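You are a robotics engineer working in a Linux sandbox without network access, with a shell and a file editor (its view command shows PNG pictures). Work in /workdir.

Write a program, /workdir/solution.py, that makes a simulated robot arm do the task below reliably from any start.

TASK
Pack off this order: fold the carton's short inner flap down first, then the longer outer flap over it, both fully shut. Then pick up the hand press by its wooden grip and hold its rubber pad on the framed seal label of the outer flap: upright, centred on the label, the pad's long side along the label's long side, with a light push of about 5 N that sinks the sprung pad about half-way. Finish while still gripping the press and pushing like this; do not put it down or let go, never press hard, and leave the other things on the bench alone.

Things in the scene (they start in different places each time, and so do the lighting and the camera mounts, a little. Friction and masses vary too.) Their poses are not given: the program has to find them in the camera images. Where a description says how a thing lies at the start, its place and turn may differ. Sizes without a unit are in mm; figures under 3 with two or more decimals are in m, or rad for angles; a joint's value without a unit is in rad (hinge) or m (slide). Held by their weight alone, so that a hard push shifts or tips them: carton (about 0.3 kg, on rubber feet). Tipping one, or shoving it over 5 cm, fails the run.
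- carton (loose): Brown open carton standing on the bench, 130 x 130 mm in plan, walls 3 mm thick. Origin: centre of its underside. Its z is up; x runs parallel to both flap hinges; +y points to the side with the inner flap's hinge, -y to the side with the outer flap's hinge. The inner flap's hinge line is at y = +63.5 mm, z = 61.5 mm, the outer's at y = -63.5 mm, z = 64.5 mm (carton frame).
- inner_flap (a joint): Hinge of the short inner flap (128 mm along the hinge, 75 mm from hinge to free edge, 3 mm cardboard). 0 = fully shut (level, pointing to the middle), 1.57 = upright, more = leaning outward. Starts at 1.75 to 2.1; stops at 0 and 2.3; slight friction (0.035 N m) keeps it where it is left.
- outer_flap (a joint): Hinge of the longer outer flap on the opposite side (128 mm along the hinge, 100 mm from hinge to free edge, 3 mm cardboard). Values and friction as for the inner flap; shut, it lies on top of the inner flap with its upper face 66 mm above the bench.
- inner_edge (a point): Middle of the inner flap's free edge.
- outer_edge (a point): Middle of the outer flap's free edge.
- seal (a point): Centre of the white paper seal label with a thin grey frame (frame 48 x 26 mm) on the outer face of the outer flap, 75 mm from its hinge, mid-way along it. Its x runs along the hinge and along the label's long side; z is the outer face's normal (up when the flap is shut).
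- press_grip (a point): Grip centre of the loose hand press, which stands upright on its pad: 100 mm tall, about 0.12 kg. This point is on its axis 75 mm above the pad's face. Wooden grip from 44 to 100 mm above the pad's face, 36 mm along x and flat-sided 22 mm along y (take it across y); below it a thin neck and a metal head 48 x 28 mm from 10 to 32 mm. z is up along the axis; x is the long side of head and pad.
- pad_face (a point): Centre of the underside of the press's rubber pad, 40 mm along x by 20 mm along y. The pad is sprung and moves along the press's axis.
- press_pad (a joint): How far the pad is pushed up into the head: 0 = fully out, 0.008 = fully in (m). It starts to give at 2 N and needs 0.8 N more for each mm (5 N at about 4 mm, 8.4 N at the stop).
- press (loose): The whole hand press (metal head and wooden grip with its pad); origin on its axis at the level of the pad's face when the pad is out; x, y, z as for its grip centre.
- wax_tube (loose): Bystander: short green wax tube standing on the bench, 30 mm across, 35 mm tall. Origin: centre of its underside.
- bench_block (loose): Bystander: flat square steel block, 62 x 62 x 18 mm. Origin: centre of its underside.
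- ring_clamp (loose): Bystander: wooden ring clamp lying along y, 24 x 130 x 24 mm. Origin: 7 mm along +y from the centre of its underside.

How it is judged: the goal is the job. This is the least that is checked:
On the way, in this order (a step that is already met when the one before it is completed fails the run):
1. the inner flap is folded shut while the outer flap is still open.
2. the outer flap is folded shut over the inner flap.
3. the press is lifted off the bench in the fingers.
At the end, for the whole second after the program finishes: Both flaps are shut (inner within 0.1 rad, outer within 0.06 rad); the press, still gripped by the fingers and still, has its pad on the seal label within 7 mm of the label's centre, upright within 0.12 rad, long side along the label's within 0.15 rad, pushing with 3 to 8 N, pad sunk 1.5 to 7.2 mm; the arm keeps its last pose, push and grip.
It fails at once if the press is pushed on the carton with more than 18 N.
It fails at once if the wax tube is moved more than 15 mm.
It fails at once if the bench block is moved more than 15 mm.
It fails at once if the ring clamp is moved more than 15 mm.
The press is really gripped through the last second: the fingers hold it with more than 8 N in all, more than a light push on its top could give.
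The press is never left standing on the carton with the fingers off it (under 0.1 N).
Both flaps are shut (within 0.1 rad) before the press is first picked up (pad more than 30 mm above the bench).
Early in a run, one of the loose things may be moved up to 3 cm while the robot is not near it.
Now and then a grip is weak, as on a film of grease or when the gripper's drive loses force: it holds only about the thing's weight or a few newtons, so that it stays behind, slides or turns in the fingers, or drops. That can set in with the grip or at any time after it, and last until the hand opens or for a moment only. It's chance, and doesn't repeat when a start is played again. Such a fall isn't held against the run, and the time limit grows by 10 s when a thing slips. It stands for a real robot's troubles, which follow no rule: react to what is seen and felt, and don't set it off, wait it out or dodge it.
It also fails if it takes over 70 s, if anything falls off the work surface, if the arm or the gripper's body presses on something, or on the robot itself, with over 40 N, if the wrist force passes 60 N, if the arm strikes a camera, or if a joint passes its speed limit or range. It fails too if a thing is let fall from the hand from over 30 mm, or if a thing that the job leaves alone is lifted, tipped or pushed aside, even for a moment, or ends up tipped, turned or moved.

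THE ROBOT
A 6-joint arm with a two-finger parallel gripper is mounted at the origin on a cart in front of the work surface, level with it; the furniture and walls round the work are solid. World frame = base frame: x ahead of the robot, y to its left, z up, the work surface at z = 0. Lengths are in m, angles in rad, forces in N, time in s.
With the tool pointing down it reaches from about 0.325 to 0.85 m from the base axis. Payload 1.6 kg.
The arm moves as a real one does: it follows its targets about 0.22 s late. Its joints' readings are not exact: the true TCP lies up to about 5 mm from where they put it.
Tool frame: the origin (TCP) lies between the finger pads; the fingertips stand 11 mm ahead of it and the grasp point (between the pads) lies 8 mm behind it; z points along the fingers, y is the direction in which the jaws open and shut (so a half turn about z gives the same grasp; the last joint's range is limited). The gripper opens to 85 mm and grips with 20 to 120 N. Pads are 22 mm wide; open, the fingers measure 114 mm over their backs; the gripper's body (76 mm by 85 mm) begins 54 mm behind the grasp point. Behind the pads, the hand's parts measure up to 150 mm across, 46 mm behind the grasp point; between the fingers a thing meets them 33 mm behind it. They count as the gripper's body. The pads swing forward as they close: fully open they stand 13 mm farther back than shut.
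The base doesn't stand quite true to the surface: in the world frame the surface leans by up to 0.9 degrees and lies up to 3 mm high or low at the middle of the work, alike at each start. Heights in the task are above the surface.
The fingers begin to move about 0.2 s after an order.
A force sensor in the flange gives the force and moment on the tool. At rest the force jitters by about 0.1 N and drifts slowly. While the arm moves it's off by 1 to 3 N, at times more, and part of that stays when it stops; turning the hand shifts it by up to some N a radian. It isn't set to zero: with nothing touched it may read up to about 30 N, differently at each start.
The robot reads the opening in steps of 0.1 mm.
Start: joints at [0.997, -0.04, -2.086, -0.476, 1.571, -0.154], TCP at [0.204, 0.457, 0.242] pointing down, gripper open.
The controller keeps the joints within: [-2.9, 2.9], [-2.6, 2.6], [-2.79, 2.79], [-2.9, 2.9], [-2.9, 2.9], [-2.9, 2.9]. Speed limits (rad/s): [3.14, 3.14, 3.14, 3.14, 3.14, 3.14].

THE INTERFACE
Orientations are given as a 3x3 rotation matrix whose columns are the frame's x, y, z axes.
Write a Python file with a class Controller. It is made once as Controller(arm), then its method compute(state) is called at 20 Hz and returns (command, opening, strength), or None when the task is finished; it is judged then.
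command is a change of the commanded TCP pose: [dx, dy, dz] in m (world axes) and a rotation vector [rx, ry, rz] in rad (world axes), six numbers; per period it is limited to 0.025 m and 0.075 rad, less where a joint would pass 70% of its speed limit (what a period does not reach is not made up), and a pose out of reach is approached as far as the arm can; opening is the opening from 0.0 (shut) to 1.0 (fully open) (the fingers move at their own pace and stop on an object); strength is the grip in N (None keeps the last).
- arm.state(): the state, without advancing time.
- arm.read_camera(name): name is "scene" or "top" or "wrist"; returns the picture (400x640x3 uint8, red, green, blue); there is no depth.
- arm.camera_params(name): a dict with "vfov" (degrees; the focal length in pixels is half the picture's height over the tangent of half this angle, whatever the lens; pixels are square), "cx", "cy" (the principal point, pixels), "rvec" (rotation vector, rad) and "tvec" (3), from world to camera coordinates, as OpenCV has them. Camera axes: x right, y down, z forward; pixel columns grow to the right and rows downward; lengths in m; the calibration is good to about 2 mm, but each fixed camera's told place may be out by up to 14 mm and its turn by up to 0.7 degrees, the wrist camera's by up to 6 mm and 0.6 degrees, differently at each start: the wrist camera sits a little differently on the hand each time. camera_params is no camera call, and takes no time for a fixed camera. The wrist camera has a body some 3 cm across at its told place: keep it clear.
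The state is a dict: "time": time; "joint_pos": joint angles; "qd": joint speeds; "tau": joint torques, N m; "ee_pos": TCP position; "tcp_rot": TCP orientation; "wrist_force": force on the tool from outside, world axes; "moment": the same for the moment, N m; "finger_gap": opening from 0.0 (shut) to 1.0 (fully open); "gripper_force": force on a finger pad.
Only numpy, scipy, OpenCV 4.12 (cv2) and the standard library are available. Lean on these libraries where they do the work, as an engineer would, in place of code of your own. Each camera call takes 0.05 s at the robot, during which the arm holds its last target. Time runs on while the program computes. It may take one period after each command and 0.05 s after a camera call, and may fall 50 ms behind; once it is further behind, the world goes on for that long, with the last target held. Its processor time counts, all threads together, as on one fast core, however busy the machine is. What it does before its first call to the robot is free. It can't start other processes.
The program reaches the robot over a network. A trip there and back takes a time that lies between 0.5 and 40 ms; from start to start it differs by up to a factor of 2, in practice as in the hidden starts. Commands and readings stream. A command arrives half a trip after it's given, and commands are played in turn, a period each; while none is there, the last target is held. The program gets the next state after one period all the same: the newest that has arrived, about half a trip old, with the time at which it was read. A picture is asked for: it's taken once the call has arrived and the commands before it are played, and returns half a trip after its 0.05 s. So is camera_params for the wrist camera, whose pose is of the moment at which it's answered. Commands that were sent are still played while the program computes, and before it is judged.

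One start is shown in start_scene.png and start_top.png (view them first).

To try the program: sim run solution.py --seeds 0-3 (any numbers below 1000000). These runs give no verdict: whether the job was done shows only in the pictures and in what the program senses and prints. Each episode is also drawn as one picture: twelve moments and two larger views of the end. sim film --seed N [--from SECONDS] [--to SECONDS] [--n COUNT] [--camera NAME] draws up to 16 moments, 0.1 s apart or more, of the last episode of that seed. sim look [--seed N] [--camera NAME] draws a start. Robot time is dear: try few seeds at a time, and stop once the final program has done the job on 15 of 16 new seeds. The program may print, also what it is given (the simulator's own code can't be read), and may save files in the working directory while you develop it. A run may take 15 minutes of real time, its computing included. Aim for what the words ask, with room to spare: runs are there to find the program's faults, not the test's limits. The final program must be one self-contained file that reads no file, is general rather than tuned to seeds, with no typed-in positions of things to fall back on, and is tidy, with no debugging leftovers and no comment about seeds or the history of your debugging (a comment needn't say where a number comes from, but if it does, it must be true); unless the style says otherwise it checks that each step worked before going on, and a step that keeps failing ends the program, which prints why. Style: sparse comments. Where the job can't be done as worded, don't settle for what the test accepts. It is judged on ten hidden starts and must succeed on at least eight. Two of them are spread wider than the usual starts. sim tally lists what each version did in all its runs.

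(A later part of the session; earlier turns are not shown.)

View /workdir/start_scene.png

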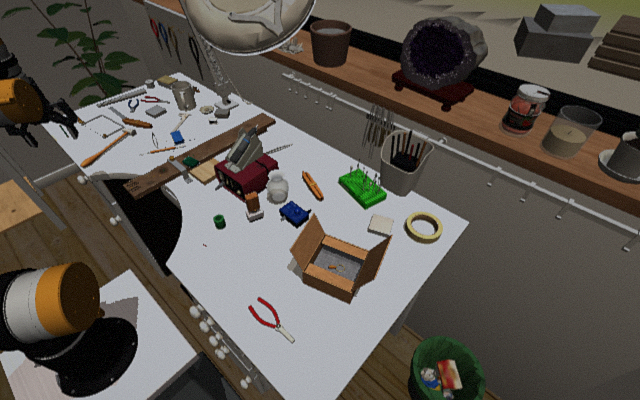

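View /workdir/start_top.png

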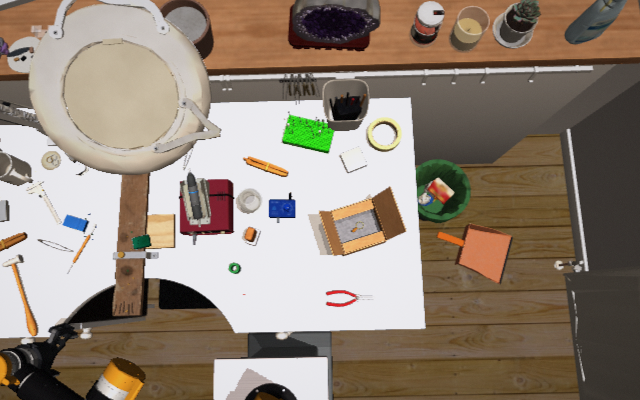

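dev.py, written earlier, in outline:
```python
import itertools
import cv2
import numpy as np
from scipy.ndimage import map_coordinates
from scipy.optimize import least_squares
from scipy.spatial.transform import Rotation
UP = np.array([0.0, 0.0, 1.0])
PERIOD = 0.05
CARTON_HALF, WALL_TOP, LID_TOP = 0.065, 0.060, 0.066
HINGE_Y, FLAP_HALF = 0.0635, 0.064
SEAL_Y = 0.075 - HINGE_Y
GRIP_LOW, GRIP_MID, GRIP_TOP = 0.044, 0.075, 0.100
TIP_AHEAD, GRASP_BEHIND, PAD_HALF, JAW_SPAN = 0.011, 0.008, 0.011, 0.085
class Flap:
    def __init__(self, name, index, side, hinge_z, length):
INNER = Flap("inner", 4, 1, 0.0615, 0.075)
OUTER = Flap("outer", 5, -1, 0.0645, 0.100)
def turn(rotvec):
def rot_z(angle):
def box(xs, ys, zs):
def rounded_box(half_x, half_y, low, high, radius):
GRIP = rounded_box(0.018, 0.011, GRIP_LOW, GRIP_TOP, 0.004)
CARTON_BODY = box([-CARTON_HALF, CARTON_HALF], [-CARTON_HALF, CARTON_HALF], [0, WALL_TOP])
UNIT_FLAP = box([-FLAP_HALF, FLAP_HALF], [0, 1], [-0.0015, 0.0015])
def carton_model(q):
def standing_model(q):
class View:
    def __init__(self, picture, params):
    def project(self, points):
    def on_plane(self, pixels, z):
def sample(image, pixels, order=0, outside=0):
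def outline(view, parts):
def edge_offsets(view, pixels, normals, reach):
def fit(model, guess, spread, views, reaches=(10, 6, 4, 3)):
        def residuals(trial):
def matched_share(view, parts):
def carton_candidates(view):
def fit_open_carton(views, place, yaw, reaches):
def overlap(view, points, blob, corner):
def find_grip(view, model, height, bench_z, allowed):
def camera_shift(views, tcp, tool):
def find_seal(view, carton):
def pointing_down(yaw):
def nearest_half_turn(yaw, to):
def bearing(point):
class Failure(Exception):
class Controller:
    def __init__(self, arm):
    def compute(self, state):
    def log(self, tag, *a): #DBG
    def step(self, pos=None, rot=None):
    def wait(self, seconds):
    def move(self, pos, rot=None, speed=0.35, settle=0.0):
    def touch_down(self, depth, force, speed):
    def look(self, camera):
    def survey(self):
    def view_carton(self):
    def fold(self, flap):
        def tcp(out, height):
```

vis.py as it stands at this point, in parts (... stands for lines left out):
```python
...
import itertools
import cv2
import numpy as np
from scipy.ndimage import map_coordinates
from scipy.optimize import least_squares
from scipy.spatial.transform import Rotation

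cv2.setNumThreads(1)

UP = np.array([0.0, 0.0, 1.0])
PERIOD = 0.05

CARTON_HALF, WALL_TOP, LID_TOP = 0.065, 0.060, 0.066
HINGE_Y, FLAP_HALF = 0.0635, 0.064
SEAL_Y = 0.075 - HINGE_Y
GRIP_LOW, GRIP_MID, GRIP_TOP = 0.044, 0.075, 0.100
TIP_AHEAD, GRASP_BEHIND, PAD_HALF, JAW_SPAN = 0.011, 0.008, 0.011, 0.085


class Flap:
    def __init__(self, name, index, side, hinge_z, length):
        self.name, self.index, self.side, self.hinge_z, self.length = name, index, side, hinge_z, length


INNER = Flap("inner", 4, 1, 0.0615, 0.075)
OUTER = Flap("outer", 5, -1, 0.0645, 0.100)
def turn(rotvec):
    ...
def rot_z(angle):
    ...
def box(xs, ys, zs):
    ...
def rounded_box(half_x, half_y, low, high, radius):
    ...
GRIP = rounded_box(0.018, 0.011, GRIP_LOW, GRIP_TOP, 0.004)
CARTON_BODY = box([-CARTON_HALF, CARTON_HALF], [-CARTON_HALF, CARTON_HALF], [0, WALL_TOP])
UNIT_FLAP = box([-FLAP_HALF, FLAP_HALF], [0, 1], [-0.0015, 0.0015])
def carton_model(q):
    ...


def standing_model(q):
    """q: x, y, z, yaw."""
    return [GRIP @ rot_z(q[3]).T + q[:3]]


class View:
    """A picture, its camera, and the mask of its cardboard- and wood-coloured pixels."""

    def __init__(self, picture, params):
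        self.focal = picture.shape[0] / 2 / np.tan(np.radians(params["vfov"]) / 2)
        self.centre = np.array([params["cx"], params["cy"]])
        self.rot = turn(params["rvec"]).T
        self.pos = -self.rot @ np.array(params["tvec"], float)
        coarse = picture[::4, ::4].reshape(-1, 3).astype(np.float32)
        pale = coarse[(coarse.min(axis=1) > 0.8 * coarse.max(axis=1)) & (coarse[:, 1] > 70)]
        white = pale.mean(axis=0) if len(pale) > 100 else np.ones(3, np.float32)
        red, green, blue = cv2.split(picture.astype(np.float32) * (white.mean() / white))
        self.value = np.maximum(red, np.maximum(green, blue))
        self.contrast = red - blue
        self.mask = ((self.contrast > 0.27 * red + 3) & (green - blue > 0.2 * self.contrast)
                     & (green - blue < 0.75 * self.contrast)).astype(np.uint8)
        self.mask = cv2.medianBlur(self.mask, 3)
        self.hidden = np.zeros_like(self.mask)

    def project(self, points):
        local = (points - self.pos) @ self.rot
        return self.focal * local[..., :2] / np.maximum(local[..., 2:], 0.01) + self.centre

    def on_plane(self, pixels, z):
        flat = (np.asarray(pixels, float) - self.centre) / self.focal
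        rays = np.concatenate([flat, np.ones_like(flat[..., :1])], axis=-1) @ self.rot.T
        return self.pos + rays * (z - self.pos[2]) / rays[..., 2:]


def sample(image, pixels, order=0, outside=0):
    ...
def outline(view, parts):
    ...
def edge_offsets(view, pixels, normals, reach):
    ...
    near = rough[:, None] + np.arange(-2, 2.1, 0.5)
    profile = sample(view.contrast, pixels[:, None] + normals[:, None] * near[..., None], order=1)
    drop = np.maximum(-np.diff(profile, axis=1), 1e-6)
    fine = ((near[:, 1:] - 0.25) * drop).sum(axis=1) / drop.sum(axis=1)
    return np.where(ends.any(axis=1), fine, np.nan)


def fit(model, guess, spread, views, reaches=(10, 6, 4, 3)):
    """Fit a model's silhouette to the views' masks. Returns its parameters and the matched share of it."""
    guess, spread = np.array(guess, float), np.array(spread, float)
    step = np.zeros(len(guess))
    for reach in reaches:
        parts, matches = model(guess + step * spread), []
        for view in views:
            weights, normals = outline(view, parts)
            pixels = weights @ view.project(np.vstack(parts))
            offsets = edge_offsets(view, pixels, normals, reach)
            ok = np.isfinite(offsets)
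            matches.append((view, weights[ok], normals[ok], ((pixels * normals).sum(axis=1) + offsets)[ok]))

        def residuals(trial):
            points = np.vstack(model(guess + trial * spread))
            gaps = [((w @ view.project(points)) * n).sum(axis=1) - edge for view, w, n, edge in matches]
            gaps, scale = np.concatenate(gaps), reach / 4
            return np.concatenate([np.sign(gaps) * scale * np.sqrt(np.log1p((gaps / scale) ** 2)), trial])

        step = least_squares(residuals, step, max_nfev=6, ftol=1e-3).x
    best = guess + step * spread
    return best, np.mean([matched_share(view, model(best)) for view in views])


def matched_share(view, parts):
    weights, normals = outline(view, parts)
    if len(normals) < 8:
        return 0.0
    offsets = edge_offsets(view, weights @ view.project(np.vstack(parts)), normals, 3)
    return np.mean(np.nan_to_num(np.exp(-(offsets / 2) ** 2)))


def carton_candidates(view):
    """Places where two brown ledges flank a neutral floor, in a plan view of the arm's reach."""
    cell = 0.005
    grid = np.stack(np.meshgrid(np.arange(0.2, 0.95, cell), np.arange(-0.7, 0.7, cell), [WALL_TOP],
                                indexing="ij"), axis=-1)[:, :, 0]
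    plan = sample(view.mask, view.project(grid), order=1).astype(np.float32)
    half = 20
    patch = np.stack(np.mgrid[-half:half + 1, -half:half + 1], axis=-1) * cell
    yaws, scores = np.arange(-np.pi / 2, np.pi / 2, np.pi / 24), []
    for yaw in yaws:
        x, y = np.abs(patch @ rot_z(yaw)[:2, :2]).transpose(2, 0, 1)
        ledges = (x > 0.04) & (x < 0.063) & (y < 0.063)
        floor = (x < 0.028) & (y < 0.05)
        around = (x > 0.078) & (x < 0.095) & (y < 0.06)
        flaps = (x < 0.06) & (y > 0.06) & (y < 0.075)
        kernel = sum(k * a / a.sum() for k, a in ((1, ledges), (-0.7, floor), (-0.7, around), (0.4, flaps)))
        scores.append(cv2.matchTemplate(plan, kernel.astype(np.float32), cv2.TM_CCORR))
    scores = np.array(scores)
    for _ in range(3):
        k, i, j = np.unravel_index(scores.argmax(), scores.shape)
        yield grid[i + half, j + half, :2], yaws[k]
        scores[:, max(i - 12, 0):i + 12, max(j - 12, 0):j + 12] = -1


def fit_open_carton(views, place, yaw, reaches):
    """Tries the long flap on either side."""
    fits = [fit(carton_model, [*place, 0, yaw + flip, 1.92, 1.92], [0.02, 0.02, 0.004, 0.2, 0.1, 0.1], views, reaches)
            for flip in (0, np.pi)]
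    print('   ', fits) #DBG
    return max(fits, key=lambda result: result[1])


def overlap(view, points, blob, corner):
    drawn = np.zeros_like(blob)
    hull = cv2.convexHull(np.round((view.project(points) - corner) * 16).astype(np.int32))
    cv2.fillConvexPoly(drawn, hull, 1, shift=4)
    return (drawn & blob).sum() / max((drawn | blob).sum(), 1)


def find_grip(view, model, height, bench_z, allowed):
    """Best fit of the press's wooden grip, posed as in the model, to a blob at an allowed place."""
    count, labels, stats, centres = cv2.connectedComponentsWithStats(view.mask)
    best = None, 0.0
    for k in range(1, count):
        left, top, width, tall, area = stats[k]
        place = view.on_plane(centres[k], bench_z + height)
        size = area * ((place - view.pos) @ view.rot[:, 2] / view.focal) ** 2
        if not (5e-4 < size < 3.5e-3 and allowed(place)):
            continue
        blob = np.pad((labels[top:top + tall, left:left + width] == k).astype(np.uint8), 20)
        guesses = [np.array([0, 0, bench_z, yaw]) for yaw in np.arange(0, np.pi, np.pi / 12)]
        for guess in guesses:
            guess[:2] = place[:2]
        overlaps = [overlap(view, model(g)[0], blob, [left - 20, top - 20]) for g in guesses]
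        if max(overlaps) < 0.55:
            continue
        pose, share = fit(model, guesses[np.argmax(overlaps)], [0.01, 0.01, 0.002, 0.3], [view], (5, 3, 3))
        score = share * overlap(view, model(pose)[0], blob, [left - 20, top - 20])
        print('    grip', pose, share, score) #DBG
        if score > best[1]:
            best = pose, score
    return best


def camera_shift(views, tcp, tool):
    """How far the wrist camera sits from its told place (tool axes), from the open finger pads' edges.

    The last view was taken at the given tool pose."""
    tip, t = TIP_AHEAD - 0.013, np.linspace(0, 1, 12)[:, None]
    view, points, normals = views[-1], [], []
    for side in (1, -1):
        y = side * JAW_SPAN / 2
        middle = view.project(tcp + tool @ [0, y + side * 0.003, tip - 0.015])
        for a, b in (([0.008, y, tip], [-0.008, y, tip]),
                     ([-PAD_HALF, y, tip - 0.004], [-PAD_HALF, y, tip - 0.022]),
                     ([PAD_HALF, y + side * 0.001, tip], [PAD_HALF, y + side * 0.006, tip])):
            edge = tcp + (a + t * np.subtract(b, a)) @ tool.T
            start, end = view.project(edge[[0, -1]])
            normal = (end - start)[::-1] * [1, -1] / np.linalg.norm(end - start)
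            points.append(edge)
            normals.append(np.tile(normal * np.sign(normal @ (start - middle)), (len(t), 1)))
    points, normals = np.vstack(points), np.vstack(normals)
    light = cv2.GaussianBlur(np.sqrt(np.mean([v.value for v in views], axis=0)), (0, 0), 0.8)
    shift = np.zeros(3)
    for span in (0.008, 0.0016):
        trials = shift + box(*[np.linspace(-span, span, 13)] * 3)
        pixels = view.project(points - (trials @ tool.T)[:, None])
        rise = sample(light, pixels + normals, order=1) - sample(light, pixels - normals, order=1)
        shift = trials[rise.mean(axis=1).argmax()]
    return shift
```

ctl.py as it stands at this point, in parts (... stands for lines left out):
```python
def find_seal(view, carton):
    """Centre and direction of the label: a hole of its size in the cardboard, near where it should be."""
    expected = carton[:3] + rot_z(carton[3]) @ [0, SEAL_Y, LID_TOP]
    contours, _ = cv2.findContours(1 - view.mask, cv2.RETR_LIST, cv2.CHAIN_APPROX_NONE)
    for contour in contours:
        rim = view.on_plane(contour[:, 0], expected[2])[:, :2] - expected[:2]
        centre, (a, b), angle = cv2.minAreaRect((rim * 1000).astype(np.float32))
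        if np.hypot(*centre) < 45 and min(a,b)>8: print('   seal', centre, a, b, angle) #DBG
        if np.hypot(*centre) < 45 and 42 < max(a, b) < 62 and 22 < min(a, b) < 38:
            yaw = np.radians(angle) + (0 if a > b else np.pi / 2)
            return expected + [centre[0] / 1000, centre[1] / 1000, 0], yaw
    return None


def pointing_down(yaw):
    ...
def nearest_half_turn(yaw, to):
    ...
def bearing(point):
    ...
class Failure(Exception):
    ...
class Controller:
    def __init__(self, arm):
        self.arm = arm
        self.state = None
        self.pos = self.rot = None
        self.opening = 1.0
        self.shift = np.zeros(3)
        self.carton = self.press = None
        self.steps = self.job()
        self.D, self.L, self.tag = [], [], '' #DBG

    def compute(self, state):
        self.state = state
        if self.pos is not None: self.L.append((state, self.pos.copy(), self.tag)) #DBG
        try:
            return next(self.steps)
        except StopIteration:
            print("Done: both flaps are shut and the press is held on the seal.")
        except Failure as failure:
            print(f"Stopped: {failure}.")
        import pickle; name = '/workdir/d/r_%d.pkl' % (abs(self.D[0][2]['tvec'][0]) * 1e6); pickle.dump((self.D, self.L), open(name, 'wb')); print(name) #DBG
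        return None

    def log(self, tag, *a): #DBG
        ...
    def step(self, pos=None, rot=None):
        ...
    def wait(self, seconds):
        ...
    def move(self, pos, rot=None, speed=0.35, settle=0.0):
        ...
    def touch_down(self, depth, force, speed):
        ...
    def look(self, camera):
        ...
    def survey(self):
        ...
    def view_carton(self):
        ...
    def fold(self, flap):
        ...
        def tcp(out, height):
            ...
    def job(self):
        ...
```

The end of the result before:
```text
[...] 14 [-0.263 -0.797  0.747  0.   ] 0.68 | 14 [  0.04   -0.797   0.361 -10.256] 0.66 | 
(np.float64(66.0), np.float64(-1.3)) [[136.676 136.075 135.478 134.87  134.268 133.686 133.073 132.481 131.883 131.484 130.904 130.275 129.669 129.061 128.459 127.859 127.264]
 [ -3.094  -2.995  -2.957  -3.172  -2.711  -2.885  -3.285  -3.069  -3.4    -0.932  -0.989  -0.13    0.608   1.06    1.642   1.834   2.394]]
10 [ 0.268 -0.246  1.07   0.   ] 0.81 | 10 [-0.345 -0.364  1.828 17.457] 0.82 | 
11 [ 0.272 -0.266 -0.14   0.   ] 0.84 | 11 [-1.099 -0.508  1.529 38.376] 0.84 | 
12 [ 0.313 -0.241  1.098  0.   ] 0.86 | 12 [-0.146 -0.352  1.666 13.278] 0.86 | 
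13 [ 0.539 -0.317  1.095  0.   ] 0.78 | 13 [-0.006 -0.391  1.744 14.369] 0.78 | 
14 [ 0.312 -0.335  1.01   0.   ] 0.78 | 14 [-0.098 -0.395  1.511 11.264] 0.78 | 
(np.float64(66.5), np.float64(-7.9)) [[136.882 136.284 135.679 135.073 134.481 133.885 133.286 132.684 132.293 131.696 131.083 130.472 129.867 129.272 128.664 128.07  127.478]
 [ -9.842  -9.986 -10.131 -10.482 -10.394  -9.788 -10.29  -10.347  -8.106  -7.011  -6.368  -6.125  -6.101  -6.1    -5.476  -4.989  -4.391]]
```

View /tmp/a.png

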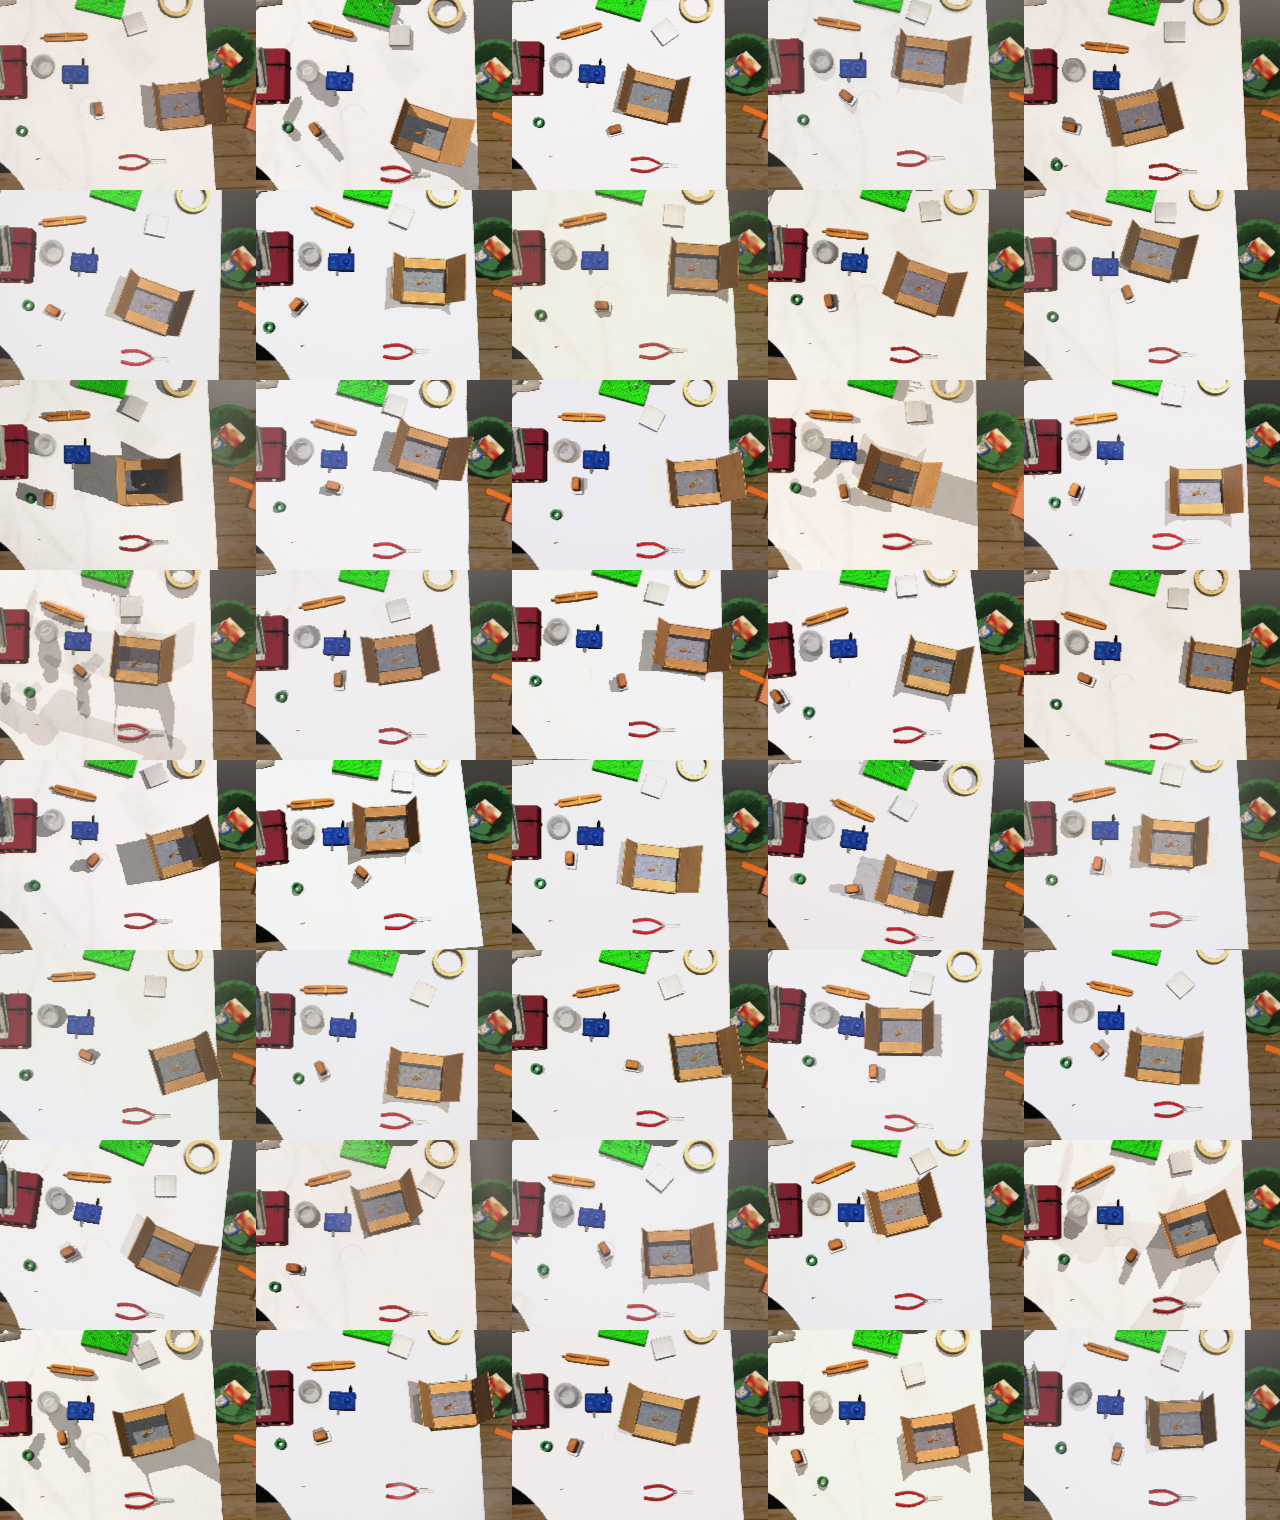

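```bash
cd /workdir; cat > t4.py <<'E'
from dev import *
import pickle
np.set_printoptions(precision=3,suppress=True,linewidth=200)
D,L=pickle.load(open('d/r_127276.pkl','rb'))
O=[]
def add(im,v,r,c):
    I=cv2.resize(im[r:r+130,c:c+210],None,fx=3,fy=3,interpolation=0); M=cv2.resize(v.mask[r:r+130,c:c+210],None,fx=3,fy=3,interpolation=0)
    cv2.drawContours(I,cv2.findContours(M,1,1)[0],-1,(255,0,0),1); O.append(I)
add(D[8][1][...,::-1],View(D[8][1],D[8][2]),90,200)
for i in (34,35,36,41,49):
    im=cv2.imread(f'tops/{i}.png'); v=View(im[...,::-1],D[0][2]); add(im,v,160,225); print(i); find_grip(v,standing_model,.072,0,lambda p:np.linalg.norm(p-[.5,-.2,0])<.6)
cv2.imwrite('/tmp/a.png',np.vstack([np.hstack(O[i:i+2]) for i in (0,2,4)]))
E
python3 t4.py
```

View /tmp/a.png

```text
34
    grip [ 0.457 -0.011 -0.     2.93 ] 0.7310075830665772 0.4357929822127672
    grip [0.455 0.306 0.    1.606] 0.7847012589605336 0.4708207553763201
35
    grip [0.524 0.32  0.    1.613] 0.7430437234925048 0.4413567981647209
    grip [ 0.454 -0.042 -0.     1.054] 0.7586291161899937 0.5022647941671683
36
    grip [ 0.42   0.017 -0.     0.706] 0.6287590021448956 0.3832845971979158
41
    grip [ 0.391  0.086 -0.     1.377] 0.8871576603785593 0.6828779359492857
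49
    grip [ 0.399 -0.064 -0.    -0.144] 0.8351114491146767 0.5982003997204423
```

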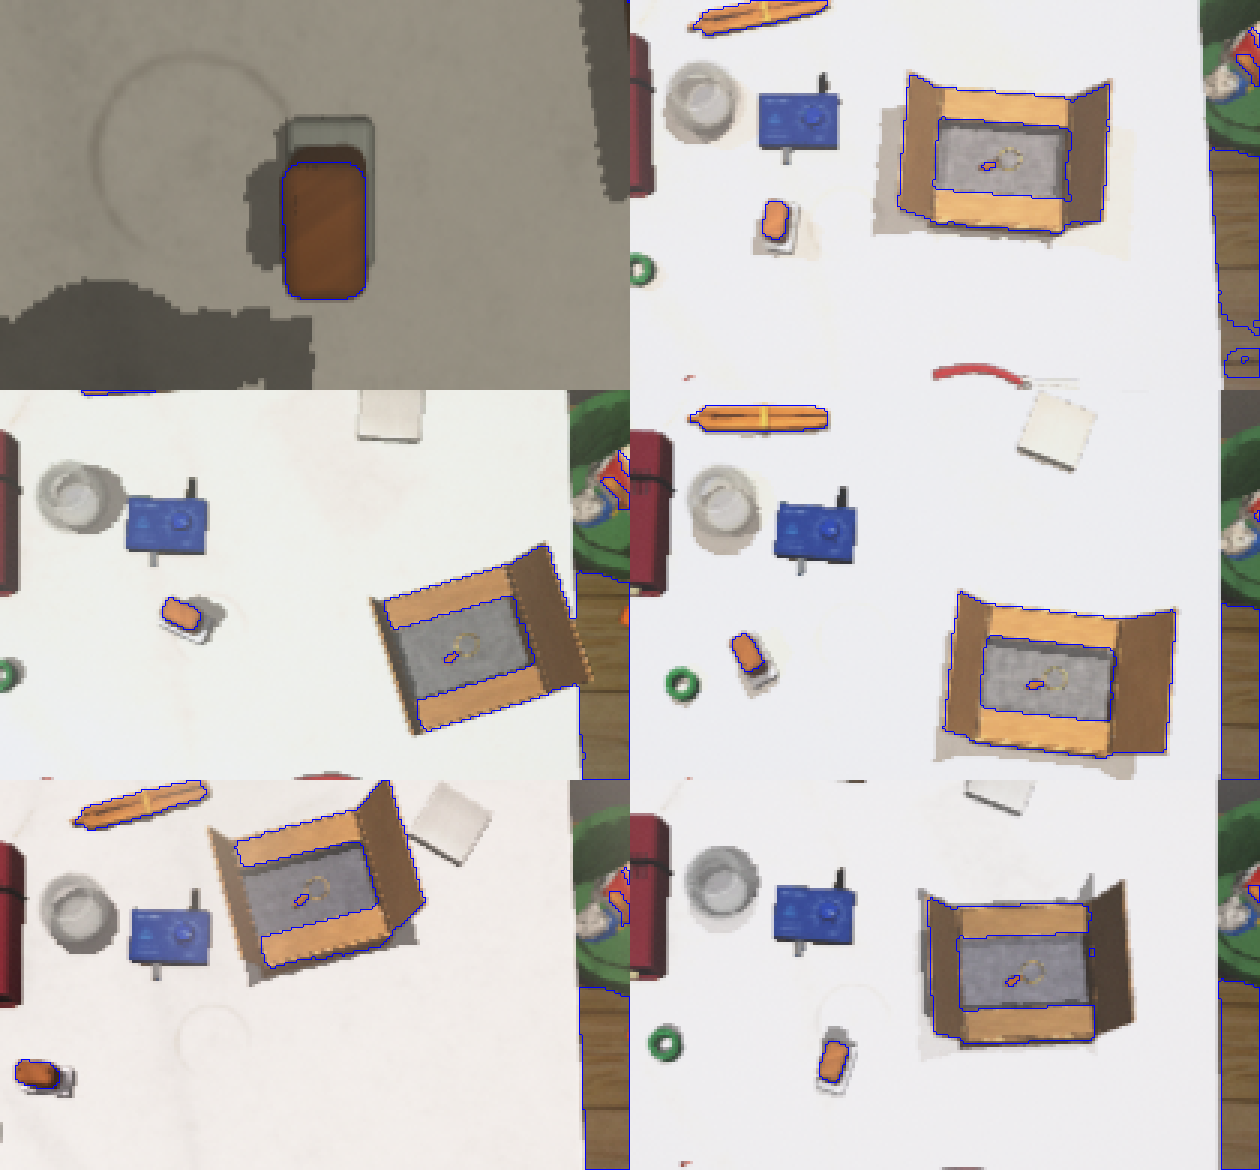

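```bash
cd /workdir; python3 - <<'E'
s=open('vis.py').read()
a=s.index('class View:'); b=s.index('    def project(')
s=s[:a]+'''class View:
    """A picture, its camera, and the mask of its cardboard- and wood-coloured pixels."""

    def __init__(self, picture, params, saturation):
        self.focal = picture.shape[0] / 2 / np.tan(np.radians(params["vfov"]) / 2)
        self.centre = np.array([params["cx"], params["cy"]])
        self.rot = turn(params["rvec"]).T
        self.pos = -self.rot @ np.array(params["tvec"], float)
        coarse = cv2.resize(picture, None, fx=0.25, fy=0.25, interpolation=cv2.INTER_AREA).reshape(-1, 3)
        haze = 0.8 * float(np.percentile(coarse.min(axis=1), 1))
        pale = coarse[(coarse.min(axis=1) > 0.75 * coarse.max(axis=1)) & (coarse[:, 1] > 70)]
        white = pale.mean(axis=0) - haze if len(pale) > 100 else np.ones(3)
        red, green, blue = ((channel.astype(np.float32) - haze) * float(gain)
                            for channel, gain in zip(cv2.split(picture), white.mean() / white))
        self.value = np.maximum(np.maximum(red, 0), np.maximum(green, blue))
        self.pale = (np.minimum(red, blue) > 0.75 * self.value).astype(np.uint8)
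        self.contrast = red - blue
        brown = ((self.contrast > saturation * red + 4) & (green - blue > 0.15 * self.contrast)
                 & (green - blue < 0.75 * self.contrast))
        self.mask = cv2.medianBlur(brown.astype(np.uint8), 3)
        self.hidden = np.zeros_like(self.mask)

'''+s[b:]
s=s.replace('''def fit(model, guess, spread, views, reaches=(10, 6, 4, 3)):
    """Fit a model's silhouette to the views' masks. Returns its parameters and the matched share of it."""''','''def fit(model, guess, spread, view, reaches=(10, 6, 4, 3)):
    """Fits a model's silhouette to the mask. Returns its parameters and the matched share of it."""''')
a=s.index('        parts, matches = model('); b=s.index('def matched_share')
s=s[:a]+'''        parts = model(guess + step * spread)
        weights, normals = outline(view, parts)
        pixels = weights @ view.project(np.vstack(parts))
        edges = (pixels * normals).sum(axis=1) + edge_offsets(view, pixels, normals, reach)
        scale = reach / 4

        def residuals(trial):
            moved = weights @ view.project(np.vstack(model(guess + trial * spread)))
            gaps = np.nan_to_num((moved * normals).sum(axis=1) - edges)
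            return np.concatenate([np.sign(gaps) * scale * np.sqrt(np.log1p((gaps / scale) ** 2)), trial])

        step = least_squares(residuals, step, max_nfev=6, ftol=1e-3).x
    result = guess + step * spread
    return result, matched_share(view, model(result))


def best(results):
    return max(results, key=lambda result: result[1], default=(None, 0.0))


'''+s[b:]
a=s.index('def carton_candidates'); b=s.index('    cell = 0.005')
s=s[:a]+'''def find_open_carton(view, reaches):
    """Looks for two brown ledges flanking a neutral floor, then fits the long flap on either side."""
'''+s[b:]
a=s.index('    scores = np.array(scores)'); b=s.index('def overlap')
s=s[:a]+'''    k, i, j = np.unravel_index(np.argmax(scores), np.shape(scores))
    return best(fit(carton_model, [*grid[i + half, j + half, :2], 0, yaws[k] + flip, 1.92, 1.92],
                    [0.02, 0.02, 0.002, 0.2, 0.1, 0.1], view, reaches) for flip in (0, np.pi))


'''+s[b:]
a=s.index('def find_grip'); b=s.index('def camera_shift')
s=s[:a]+'''def find_grip(views, model, base_z, near, radius):
    """Best fit of the press's wooden grip, posed as in the model, to a lone blob near a place."""
    height, results = base_z + model(np.zeros(4))[0][:, 2].mean(), []
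    for view in views:
        count, labels, stats, centres = cv2.connectedComponentsWithStats(view.mask)
        for k in range(1, count):
            left, top, width, tall, area = stats[k]
            place = view.on_plane(centres[k], height)
            pixel = (place - view.pos) @ view.rot[:, 2] / view.focal
            if not 5e-4 < area * pixel ** 2 < 3.5e-3 or np.linalg.norm(place[:2] - near[:2]) > radius:
                continue
            blob = np.pad((labels[top:top + tall, left:left + width] == k).astype(np.uint8), 20)
            corner = [left - 20, top - 20]
            guesses = [np.array([*place[:2], base_z, yaw]) for yaw in np.arange(0, np.pi, np.pi / 12)]
            guess, cover = best((g, overlap(view, model(g)[0], blob, corner)) for g in guesses)
            around = centres[k] + CIRCLE * 0.04 / pixel
            if cover > 0.5 and sample(view.pale | view.hidden, around).mean() > 0.5:
                pose, share = fit(model, guess, [0.01, 0.01, 0.001, 0.3], view, (5, 3, 3))
                results.append((pose, share * overlap(view, model(pose)[0], blob, corner)))
    return best(results)


'''+s[b:]
s=s.replace("PERIOD = 0.05\n","CIRCLE = np.array([[np.cos(a), np.sin(a)] for a in np.arange(24) * np.pi / 12])\nPERIOD = 0.05\n")
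s=s.replace("0.011, 0.085\n","""0.011, 0.085
PUSH, PAD_PRELOAD, PAD_RATE = 5.0, 2.0, 800.0
GRIP_FORCE, RESCUE_FORCE = 50.0, 120.0
""")
open('vis.py','w').write(s)
E
cat > ctl.py <<'E'


def seal_of(carton):
    return carton[:3] + rot_z(carton[3]) @ [0, SEAL_Y, LID_TOP]


def find_seal(views, carton):
    """Centre and direction of the label: a hole of its size in the cardboard, near where it should be."""
    expected = seal_of(carton)
    for view in views:
        for contour in cv2.findContours(1 - view.mask, cv2.RETR_LIST, cv2.CHAIN_APPROX_NONE)[0]:
            rim = 1000 * (view.on_plane(contour[:, 0], expected[2]) - expected)[:, :2].astype(np.float32)
            centre, (a, b), angle = cv2.minAreaRect(rim)
            if (np.hypot(*centre) < 40 and 46 < max(a, b) < 60 and 25 < min(a, b) < 37
                    and cv2.contourArea(rim) > 0.8 * a * b):
                return expected + np.array([*centre, 0]) / 1000, np.radians(angle if a > b else angle + 90)
    return None


def covered(view, carton):
    """Whether cardboard is seen all over the place of the shut inner flap."""
    spots = box(np.linspace(-0.025, 0.025, 6), np.linspace(-0.005, 0.045, 6), [INNER.hinge_z])
    return sample(view.mask, view.project(carton[:3] + spots @ rot_z(carton[3]).T)).mean() > 0.9


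def pointing_down(yaw):
    return rot_z(yaw) @ np.diag([1.0, -1.0, -1.0])


def nearest_half_turn(yaw, to):
    return to + (yaw - to + np.pi / 2) % np.pi - np.pi / 2


def bearing(vector):
    return np.arctan2(vector[1], vector[0])


def ease(count):
    t = np.arange(1, count + 1) / count
    return t * t * (3 - 2 * t)


def in_hand(points, q):
    """Press-frame points in the tool frame. q: the grip centre's shift from the grasp point, and its pitch."""
    return ((points - UP * GRIP_MID) * [1, -1, -1] + q[:3]) @ turn([0, q[3], 0]).T - UP * GRASP_BEHIND


class Failure(Exception):
    """Ends the program."""


class Slip(Exception):
    """The press has to be gripped anew."""


class Controller:
    def __init__(self, arm):
        self.arm = arm
        self.state = None
        self.pos = self.rot = None
        self.opening, self.strength = 1.0, GRIP_FORCE
        self.shift = np.zeros(3)
        self.carton = self.press = self.home = self.held = None
        self.watch_grip = False
        self.steps = self.job()
        self.D, self.L, self.tag = [], [], '' #DBG

    def compute(self, state):
        self.state = state
        if self.pos is not None: self.L.append((state, self.pos.copy(), self.tag)) #DBG
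        if state['time'] > 68.5 and not hasattr(self, 'dumped'): self.dumped = self.dump() #DBG
        try:
            return next(self.steps)
        except StopIteration:
            print("Done: both flaps are shut and the press is held on the seal.")
        except Failure as failure:
            print(f"Stopped: {failure}.")
        self.dump() #DBG
        return None

    def dump(self): #DBG
        import pickle; name = '/workdir/d/r_%d.pkl' % (abs(self.D[0][2]['tvec'][0]) * 1e6); pickle.dump((self.D, self.L), open(name, 'wb')); print(name) #DBG
    def log(self, tag, *a): #DBG
        np.set_printoptions(precision=4, suppress=True, linewidth=200); self.tag = tag; print('%.1f' % self.state['time'], '#%d' % (len(self.D) - 1), tag, *[round(float(x), 4) if isinstance(x, float) else x for x in a]) #DBG
    # Motion

    def step(self, pos=None, rot=None):
        pos = self.pos if pos is None else np.array(pos, float)
        rot = self.rot if rot is None else rot
        command = np.concatenate([pos - self.pos, Rotation.from_matrix(rot @ self.rot.T).as_rotvec()])
        self.pos, self.rot = pos, rot
        yield command, self.opening, self.strength
        if self.watch_grip and not (self.between_fingers() and self.state["gripper_force"] > GRIP_FORCE / 2):
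            raise Slip("the grip gave way")

    def between_fingers(self):
        return 0.018 < self.state["finger_gap"] * JAW_SPAN < 0.026

    def wait(self, seconds):
        """Holds still and returns the mean upward force on the tool."""
        forces = []
        for _ in range(round(seconds / PERIOD)):
            yield from self.step()
            forces.append(self.state["wrist_force"][2])
        return np.mean(forces)

    def move(self, pos, rot=None, speed=0.35, settle=0.0):
        start, start_rot, rest = self.pos, self.rot, self.state["wrist_force"]
        way = np.array(pos) - start
        spin = np.zeros(3) if rot is None else Rotation.from_matrix(rot @ start_rot.T).as_rotvec()
        length = np.linalg.norm(way)
        seconds = max(1.5 * length / speed, 1.1 * np.linalg.norm(spin), 2 * np.sqrt(length))
        for share in ease(int(seconds / PERIOD) + 1):
            yield from self.step(start + share * way, turn(share * spin) @ start_rot)
            if np.linalg.norm(self.state["wrist_force"] - rest) > 25:
                yield from self.step(self.state["ee_pos"])
                raise Failure("the hand ran into something")
        if settle:
            yield from self.wait(settle)

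    def rise_to(self, z, **options):
        yield from self.move([*self.pos[:2], max(self.pos[2], z)], **options)

    def touch_down(self, floor, force, speed):
        """Lowers the hand until the force steps up. Returns the TCP's height and the force just before."""
        trace = []
        while self.pos[2] > floor:
            yield from self.step(self.pos - UP * speed * PERIOD)
            trace.append((self.state["ee_pos"][2], self.state["wrist_force"][2]))
            heights, forces = np.array(trace[-20:]).T
            rest = np.median(forces[:max(len(forces) - 6, 3)])
            rise = forces - rest
            if rise[-2:].min() > force or rise[-1] > 1.6 * force:
                first = min(np.flatnonzero(rise < 0.5 * force)[-1] + 1, len(rise) - 1)
                return heights[first], rest
        return None

    # Looking

    def look(self, camera):
        """One picture, masked strictly and leniently."""
        picture, params = self.arm.read_camera(camera), self.arm.camera_params(camera)
        self.D.append((camera, picture, params, self.state, self.shift, self.tag)) #DBG
        views = [View(picture, params, saturation) for saturation in (0.28, 0.17)]
        if camera == "wrist":
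            tcp, tool, gap = self.state["ee_pos"], self.state["tcp_rot"], self.state["finger_gap"]
            inner, tip = gap * JAW_SPAN / 2 - 0.001, TIP_AHEAD - 0.013 * gap ** 2
            finger = (box([-0.013, 0.013], [inner, inner + 0.017], [tip + 0.001, tip - 0.05]),
                      box([-0.02, 0.018], [inner + 0.004, 0.075], [tip - 0.036, -0.08]))
            for view in views:
                view.pos += tool @ self.shift
                for side, part in itertools.product((1, -1), finger):
                    pixels = view.project(tcp + (part * [1, side, 1]) @ tool.T)
                    cv2.fillConvexPoly(view.hidden, cv2.convexHull(pixels.astype(np.int32)), 1)
        return views

    def survey(self):
        top, first = self.look("top"), self.look("wrist")
        rough, share = best(find_open_carton(view, (6, 4, 3)) for view in top)
        if share < 0.35:
            raise Failure("no open carton is seen on the bench")
        self.press, _ = find_grip(top, standing_model, 0, rough, 0.6)
        self.log('rough', rough, share, self.press, _) #DBG
        rot = pointing_down(nearest_half_turn(rough[3], bearing(rough)))
        yield from self.move(rough[:3] + rot @ [-0.03, -0.02, -0.27], rot, speed=0.5, settle=0.9)
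        self.pos, self.rot = self.state["ee_pos"], self.state["tcp_rot"]
        self.shift = camera_shift([first[0], self.look("wrist")[0]], self.pos, self.rot)
        for _ in range(3):
            self.carton, share = best(find_open_carton(view, (20, 14, 8, 5, 3)) for view in self.look("wrist"))
            self.log('carton', self.carton, share, self.shift) #DBG
            if share > 0.5:
                return
            yield from self.move(self.pos + rot @ [-0.02, 0, -0.02], settle=0.6)
        raise Failure("the carton does not show clearly from close by")

    def view_carton(self):
        """Looks at the carton with the jaws along its hinges, ready to fold, and updates its pose."""
        rot = pointing_down(nearest_half_turn(self.carton[3] + np.pi / 2, bearing(self.carton) - 0.7))
        yield from self.rise_to(0.2)
        yield from self.move(self.carton[:3] + rot @ [-0.015, -0.02, -0.27], rot, settle=0.55)
        views, results = self.look("wrist"), []
        for dx, dy in itertools.product((0, -0.02, 0.02), repeat=2):
            guess = self.carton + [dx, dy, 0, 0, 0, 0]
            results += [fit(carton_model, guess, [0.01, 0.01, 0.001, 0.1, 0.02, 0.02], view) for view in views]
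            pose, share = best(results)
            if share > 0.7:
                break
        self.log('view', pose, share) #DBG
        if share > 0.45:
            self.carton = pose
        return views

    # Flaps

    def fold(self, flap):
        """Sweeps the shut fingers round the hinge, then feels for the flap's stop. Returns its height error."""
        frame, angle = rot_z(self.carton[3]), np.clip(self.carton[flap.index], 1.75, 2.3)
        hinge = self.carton[:3] + frame @ [0, flap.side * HINGE_Y, flap.hinge_z]

        def tcp(out, height):
            return hinge + frame[:, 1] * flap.side * (out + PAD_HALF) + UP * (height + TIP_AHEAD)

        radius = flap.length - 0.022
        behind = 0.018 - flap.length * np.cos(angle), min(flap.length * np.sin(angle) - 0.013, radius)
        if self.press is not None:
            away = (tcp(*behind) - self.press[:3]) * [1, 1, 0]
            if np.linalg.norm(away) < 0.07:
                hinge += frame[:, 0] * np.copysign(0.025, away @ frame[:, 0])
        self.tag = 'fold' #DBG
        yield from self.move(tcp(*behind) + UP * 0.07, settle=0.1)
        yield from self.move(tcp(*behind), speed=0.15, settle=0.1)
        yield from self.move(tcp(0, radius), speed=0.1)
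        for swept in ease(30) * np.arccos(0.012 / radius):
            yield from self.step(tcp(-radius * np.sin(swept), radius * np.cos(swept)))
        yield from self.wait(0.25)
        self.tag = 'touch' #DBG
        level = tcp(0, 0.0015)[2]
        contact = yield from self.touch_down(level - 0.01, 2.0, 0.006)
        self.log('touched', contact and contact[0] - level) #DBG
        return np.inf if contact is None else contact[0] - level

    def shut(self, flap):
        for _ in range(3):
            was = self.carton[flap.index]
            error = yield from self.fold(flap)
            self.carton[flap.index] = 0
            views = yield from self.view_carton()
            if flap is INNER:
                seen = any(covered(view, self.carton) for view in views)
            else:
                seen = find_seal(views, self.carton) is not None
            if seen and error < 0.01:
                return
            self.carton[flap.index] = was
        raise Failure(f"the {flap.name} flap will not shut")

    # Press

    def spot_press(self):
        """Finds the standing press with the arm drawn back out of the fixed camera's way."""
        yield from self.rise_to(0.26)
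        yield from self.move(rot_z(bearing(self.carton)) @ [0.35, 0, 0.26], settle=0.6)
        views = self.look("wrist") + self.look("top")
        self.press, score = find_grip(views, standing_model, self.carton[2], self.carton, 0.6)
        self.log('spot', self.press, score) #DBG
        if score < 0.3:
            raise Failure("the press is not seen standing on the bench")

    def hover_over_press(self):
        self.opening, self.strength = 0.65, GRIP_FORCE
        yaw = nearest_half_turn(self.carton[3], bearing(self.carton))
        for back, height, radius, least in ((0.03, 0.21, 0.12, 0.4), (0, 0.14, 0.03, 0.55)):
            yaw = nearest_half_turn(self.press[3], yaw)
            rot = pointing_down(yaw)
            yield from self.move(self.press[:3] + rot @ [-back, 0, -height], rot, settle=0.55)
            pose, score = find_grip(self.look("wrist"), standing_model, self.carton[2], self.press, radius)
            self.log('press', pose, score) #DBG
            if score < least:
                return False
            self.press = pose
        return True

    def pick_press(self):
        if self.press is None or not (yield from self.hover_over_press()):
            yield from self.spot_press()
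            if not (yield from self.hover_over_press()):
                raise Failure("the press does not show clearly from close by")
        rot = pointing_down(nearest_half_turn(self.press[3], bearing(self.rot[:, 0])))
        yield from self.move(self.press[:3] + UP * (GRIP_MID + 0.002 - GRASP_BEHIND), rot, speed=0.12, settle=0.25)
        self.home = self.pos, self.rot
        self.opening = 0.0
        self.tag = 'close' #DBG
        yield from self.wait(0.7)
        self.held, share = self.held_pose(self.look("wrist"), np.array([0, 0, 0.002, 0]), [0.003, 0.002, 0.004, 0])
        self.log('held', self.held, share, self.state['finger_gap'], self.state['gripper_force']) #DBG
        if share < 0.4 or abs(self.held[0]) > 0.006:
            raise Slip("the press sits badly in the fingers")
        self.watch_grip = True
        for lift in (0.02, LID_TOP + 0.025):
            yield from self.rise_to(self.home[0][2] + lift, speed=0.2, settle=0.3)
            self.check_hold(self.look("wrist"))

    def held_model(self, view):
        """The grip as the wrist camera sees it; the camera's own pose is used, as the arm may still creep."""
        tool = view.rot @ self.mount[1].T
        tcp = view.pos - tool @ (self.mount[0] + self.shift)
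        return lambda q: [tcp + in_hand(GRIP, q) @ tool.T]

    def held_pose(self, views, guess, spread=(0.0005, 0.0005, 0.005, 0.1)):
        return best(fit(self.held_model(view), guess, spread, view, (14, 8, 4, 3)) for view in views)

    def check_hold(self, views):
        pose, share = self.held_pose(views, self.held)
        self.log('hold', pose, share, self.state['gripper_force']) #DBG
        if share < 0.35 or abs(pose[2] - self.held[2]) > 0.002 or abs(pose[3]) > 0.06:
            raise Slip("the press moved in the fingers")

    def press_seal(self):
        pad = in_hand(np.zeros(3), self.held)
        yaw = nearest_half_turn(self.carton[3], bearing(self.carton))
        rot = pointing_down(yaw)
        self.tag = 'carry' #DBG
        for back in (0.05, 0.065, 0.08):
            yield from self.move(seal_of(self.carton) - rot @ (pad + [back, 0, 0.025]), rot, speed=0.28, settle=0.55)
            views = self.look("wrist")
            self.check_hold(views)
            label = find_seal(views, self.carton)
            if label is not None:
                break
        else:
            raise Failure("the seal label is not seen")
        seal, rot = label[0], pointing_down(nearest_half_turn(label[1], yaw))
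        self.log('seal', seal, seal - seal_of(self.carton), nearest_half_turn(label[1], yaw) - yaw) #DBG
        goal = np.array([*(seal - rot @ pad)[:2], self.home[0][2] + LID_TOP])
        yield from self.move(goal + UP * 0.009, rot, speed=0.1, settle=0.35)
        self.check_hold(self.look("wrist"))
        self.tag = 'push' #DBG
        contact = yield from self.touch_down(goal[2] - 0.008, 0.9 * PAD_PRELOAD, 0.006)
        if contact is None:
            raise Slip("the pad met no resistance")
        height, rest = contact
        goal[2] = height - (PUSH - PAD_PRELOAD) / PAD_RATE
        yield from self.move(goal, speed=0.008, settle=0.5)
        force = (yield from self.wait(0.3)) - rest
        self.log('pushed', force, 'sunk', height - self.state['ee_pos'][2], 'lid', height - self.home[0][2], 'off', (self.state['ee_pos'] - goal)[:2]) #DBG
        if abs(force - PUSH) > 1.0:
            yield from self.move(goal + UP * np.clip((force - PUSH) / PAD_RATE / 2, -0.0015, 0.0015), settle=0.5)
            force = (yield from self.wait(0.3)) - rest
            self.log('trimmed', force, height - self.state['ee_pos'][2]) #DBG
        self.check_hold(self.look("wrist"))
        force = (yield from self.wait(0.15)) - rest
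        if abs(force - PUSH) > 1.8:
            raise Slip(f"the push is {force:.1f} N")

    def put_back(self):
        """Stands the press where it came from, if it is still in the fingers, and opens them."""
        self.watch_grip, self.strength = False, RESCUE_FORCE
        home, rot = self.home
        if self.between_fingers():
            views = self.look("wrist")
            model = self.held_model(views[0])
            guesses = self.held * [1, 1, 0, 0] + box([0], [0], np.arange(-0.008, 0.04, 0.006), np.arange(-0.6, 0.7, 0.2))
            guesses = sorted(guesses, key=lambda g: -matched_share(views[0], model(g)))[:3]
            pose, share = best(self.held_pose(views, guess) for guess in guesses + [self.held])
            self.log('putback', pose, share, self.state['gripper_force']) #DBG
            drop = max(pose[2] - self.held[2], 0) if share > 0.4 else 0.04
            if np.linalg.norm((self.pos - home)[:2]) > 0.005:
                yield from self.rise_to(home[2] + LID_TOP + drop + 0.02, speed=0.15)
                yield from self.move([*home[:2], self.pos[2]], rot, speed=0.28)
            yield from self.move([*home[:2], min(self.pos[2], home[2] + drop + 0.008)], speed=0.15, settle=0.3)
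            self.look('wrist'); self.log('lowered', self.state['finger_gap'], self.state['gripper_force']) #DBG
            yield from self.touch_down(home[2] - 0.01, 1.8, 0.015)
        self.opening = 0.65
        yield from self.wait(0.6)
        yield from self.rise_to(0.17)

    def job(self):
        self.pos, self.rot = self.state["ee_pos"], self.state["tcp_rot"]
        yield from self.survey()
        self.opening = 0.0
        yield from self.view_carton()
        yield from self.shut(INNER)
        yield from self.shut(OUTER)
        for _ in range(4):
            try:
                yield from self.pick_press()
                yield from self.press_seal()
                return
            except Slip as slip:
                print(f"Gripping again: {slip}.")
                self.log('SLIP', self.state['finger_gap'], self.state['gripper_force'], self.state['ee_pos']) #DBG
            yield from self.put_back()
        raise Failure("the press keeps slipping")
E
python3 - <<'E'
s=open('/workdir/ctl.py').read()
s=s.replace("        self.shift = np.zeros(3)\n","        self.mount, self.shift = None, np.zeros(3)\n")
s=s.replace("""        rough, share = best(find_open""","""        self.mount = self.rot.T @ (first[0].pos - self.pos), self.rot.T @ first[0].rot
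        rough, share = best(find_open""")
open('/workdir/ctl.py','w').write(s)
E
cat vis.py ctl.py > dev.py; cat > t3.py <<'E'
from dev import *
import pickle,time
np.set_printoptions(precision=3,suppress=True,linewidth=200)
D,L=pickle.load(open('d/r_127276.pkl','rb'))
for i in range(10,50):
    im=cv2.imread(f'tops/{i}.png'); V=[View(im[...,::-1],D[0][2],s) for s in (.28,.17)]
    R=[find_open_carton(v,(6,4,3)) for v in V]; q,s=best(R); p,s2=find_grip(V,standing_model,0,q,.6)
    print(i,q,np.array([r[1] for r in R]),p,round(s2,2), find_grip(V,standing_model,0,np.array([.45,.45]),.2)[1])
E
python3 t3.py
```

```text
10 [ 0.447 -0.316 -0.001  0.082  1.861  1.917] [0.697 0.706] [ 0.441 -0.08  -0.     0.073] 0.57 0.0
11 [ 0.37  -0.278  0.    -0.321  1.931  1.943] [0.906 0.909] [ 0.386  0.028 -0.     0.705] 0.63 0.0
12 [ 0.474 -0.194 -0.001 -0.258  1.843  1.797] [0.814 0.835] [ 0.384 -0.093 -0.     1.901] 0.68 0.0
13 [ 0.577 -0.247 -0.001 -0.157  1.802  2.041] [0.923 0.935] [ 0.477 -0.025 -0.     0.868] 0.72 0.0
14 [ 0.416 -0.131  0.     0.224  1.959  1.945] [0.891 0.897] [ 0.394  0.065 -0.     1.292] 0.75 0.0
15 [ 0.422 -0.226 -0.    -0.379  1.89   1.835] [0.767 0.914] [ 0.411  0.044 -0.     1.042] 0.61 0.0
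16 [ 0.49  -0.275 -0.001 -0.073  1.925  1.93 ] [0.835 0.84 ] [ 0.429  0.078 -0.     2.43 ] 0.71 0.0
17 [ 0.529 -0.326 -0.001 -0.083  1.847  1.873] [0.787 0.847] [ 0.423 -0.056 -0.     1.506] 0.71 0.0
18 [ 0.472 -0.234 -0.001 -0.352  1.999  1.932] [0.836 0.857] [ 0.436  0.023 -0.     0.395] 0.66 0.0
19 [ 0.567 -0.176 -0.001 -0.289  1.866  1.923] [0.795 0.848] [ 0.458 -0.095 -0.     0.424] 0.7 0.0
20 [ 0.459 -0.216 -0.001  0.02   1.85   1.77 ] [0.797 0.938] [ 0.415  0.056 -0.     2.926] 0.65 0.0
21 [ 0.538 -0.278 -0.001 -0.314  1.954  2.021] [0.704 0.799] [ 0.45  -0.023 -0.     1.241] 0.55 0.0
22 [ 0.455 -0.326 -0.001  0.073  1.925  1.999] [0.736 0.748] [ 0.456  0.014 -0.     3.158] 0.61 0.0
23 [ 0.469 -0.165 -0.001 -0.298  1.979  1.982] [0.871 0.874] [ 0.434 -0.017 -0.     0.163] 0.61 0.0
24 [ 0.43  -0.299 -0.001 -0.008  1.975  1.9  ] [0.927 0.954] [ 0.44   0.052 -0.     2.602] 0.62 0.0
25 [ 0.493 -0.195 -0.001 -0.118  1.738  1.787] [0.849 0.863] [ 0.463 -0.031 -0.     0.843] 0.7 0.0
26 [ 0.498 -0.202 -0.001  0.13   1.995  1.908] [0.849 0.875] [ 0.438 -0.035 -0.    -0.12 ] 0.58 0.0
27 [ 0.523 -0.299 -0.001 -0.152  2.006  1.987] [0.708 0.723] [ 0.435 -0.113 -0.     0.176] 0.72 0.0
28 [ 0.47  -0.265 -0.001 -0.234  1.79   1.824] [0.889 0.907] [ 0.396  0.165 -0.     0.719] 0.64 0.0
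29 [ 0.471 -0.334 -0.001 -0.169  1.777  1.741] [0.736 0.751] [ 0.444  0.023 -0.     1.124] 0.77 0.0
30 [ 0.487 -0.305 -0.001  0.258  1.817  1.818] [0.822 0.839] [ 0.466 -0.067 -0.     2.611] 0.67 0.0
31 [ 0.555 -0.169 -0.001  0.044  1.903  1.772] [0.812 0.837] [ 0.43  -0.101 -0.     0.932] 0.69 0.0
32 [ 0.442 -0.21  -0.001 -0.127  1.986  2.027] [0.887 0.899] [ 0.471  0.031 -0.    -0.103] 0.58 0.0
33 [ 0.386 -0.208 -0.001  2.868  1.937  1.868] [0.893 0.896] [ 0.386 -0.04  -0.     1.684] 0.73 0.0
34 [ 0.512 -0.22  -0.001 -0.097  1.919  1.827] [0.82  0.875] [ 0.457 -0.012 -0.     3.043] 0.59 0.0
35 [ 0.419 -0.31  -0.001  3.425  1.84   1.776] [0.49  0.629] [ 0.451 -0.046 -0.     1.113] 0.6 0.0
36 [ 0.39  -0.261 -0.    -0.127  1.954  1.918] [0.879 0.88 ] [ 0.417  0.012 -0.     0.681] 0.56 0.0
37 [ 0.445 -0.329 -0.001  0.108  1.864  1.858] [0.746 0.761] [ 0.423 -0.14  -0.     1.488] 0.74 0.0
38 [ 0.519 -0.174 -0.    -0.035  1.998  1.798] [0.812 0.884] [ 0.406 -0.098 -0.    -0.08 ] 0.72 0.0
39 [ 0.439 -0.188 -0.001 -0.126  1.971  1.947] [0.898 0.927] [ 0.467 -0.012 -0.     0.707] 0.7 0.0
40 [ 0.421 -0.272 -0.001 -0.445  2.03   2.021] [0.903 0.9  ] [ 0.433  0.003 -0.     1.97 ] 0.66 0.0
41 [ 0.56  -0.167 -0.001  0.247  1.794  1.798] [0.508 0.85 ] [ 0.391  0.086 -0.     1.369] 0.73 0.0
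42 [ 0.428 -0.254 -0.001  0.053  1.867  1.973] [0.672 0.884] [ 0.442 -0.064 -0.     0.552] 0.58 0.0
43 [ 0.553 -0.18  -0.001  0.223  1.865  1.857] [0.871 0.881] [ 0.453  0.005 -0.     1.953] 0.67 0.0
44 [ 0.498 -0.283 -0.001  0.313  1.906  1.917] [0.889 0.915] [ 0.422 -0.105 -0.     2.655] 0.69 0.0
45 [ 0.465 -0.22  -0.001  0.221  1.913  1.98 ] [0.878 0.901] [ 0.444  0.02  -0.     0.358] 0.67 0.0
46 [ 0.533 -0.354 -0.001  0.077  1.979  1.839] [0.795 0.78 ] [ 0.449  0.013 -0.     1.858] 0.73 0.0
47 [ 0.502 -0.214 -0.001 -0.251  2.045  1.864] [0.939 0.945] [ 0.424  0.023 -0.     2.699] 0.76 0.0
48 [ 0.443 -0.274 -0.001  0.139  1.965  1.976] [0.853 0.872] [ 0.396  0.11  -0.     0.289] 0.58 0.0
49 [ 0.48  -0.243 -0.001  0.029  1.916  1.767] [0.568 0.875] [ 0.4   -0.064 -0.     2.836] 0.65 0.0
```

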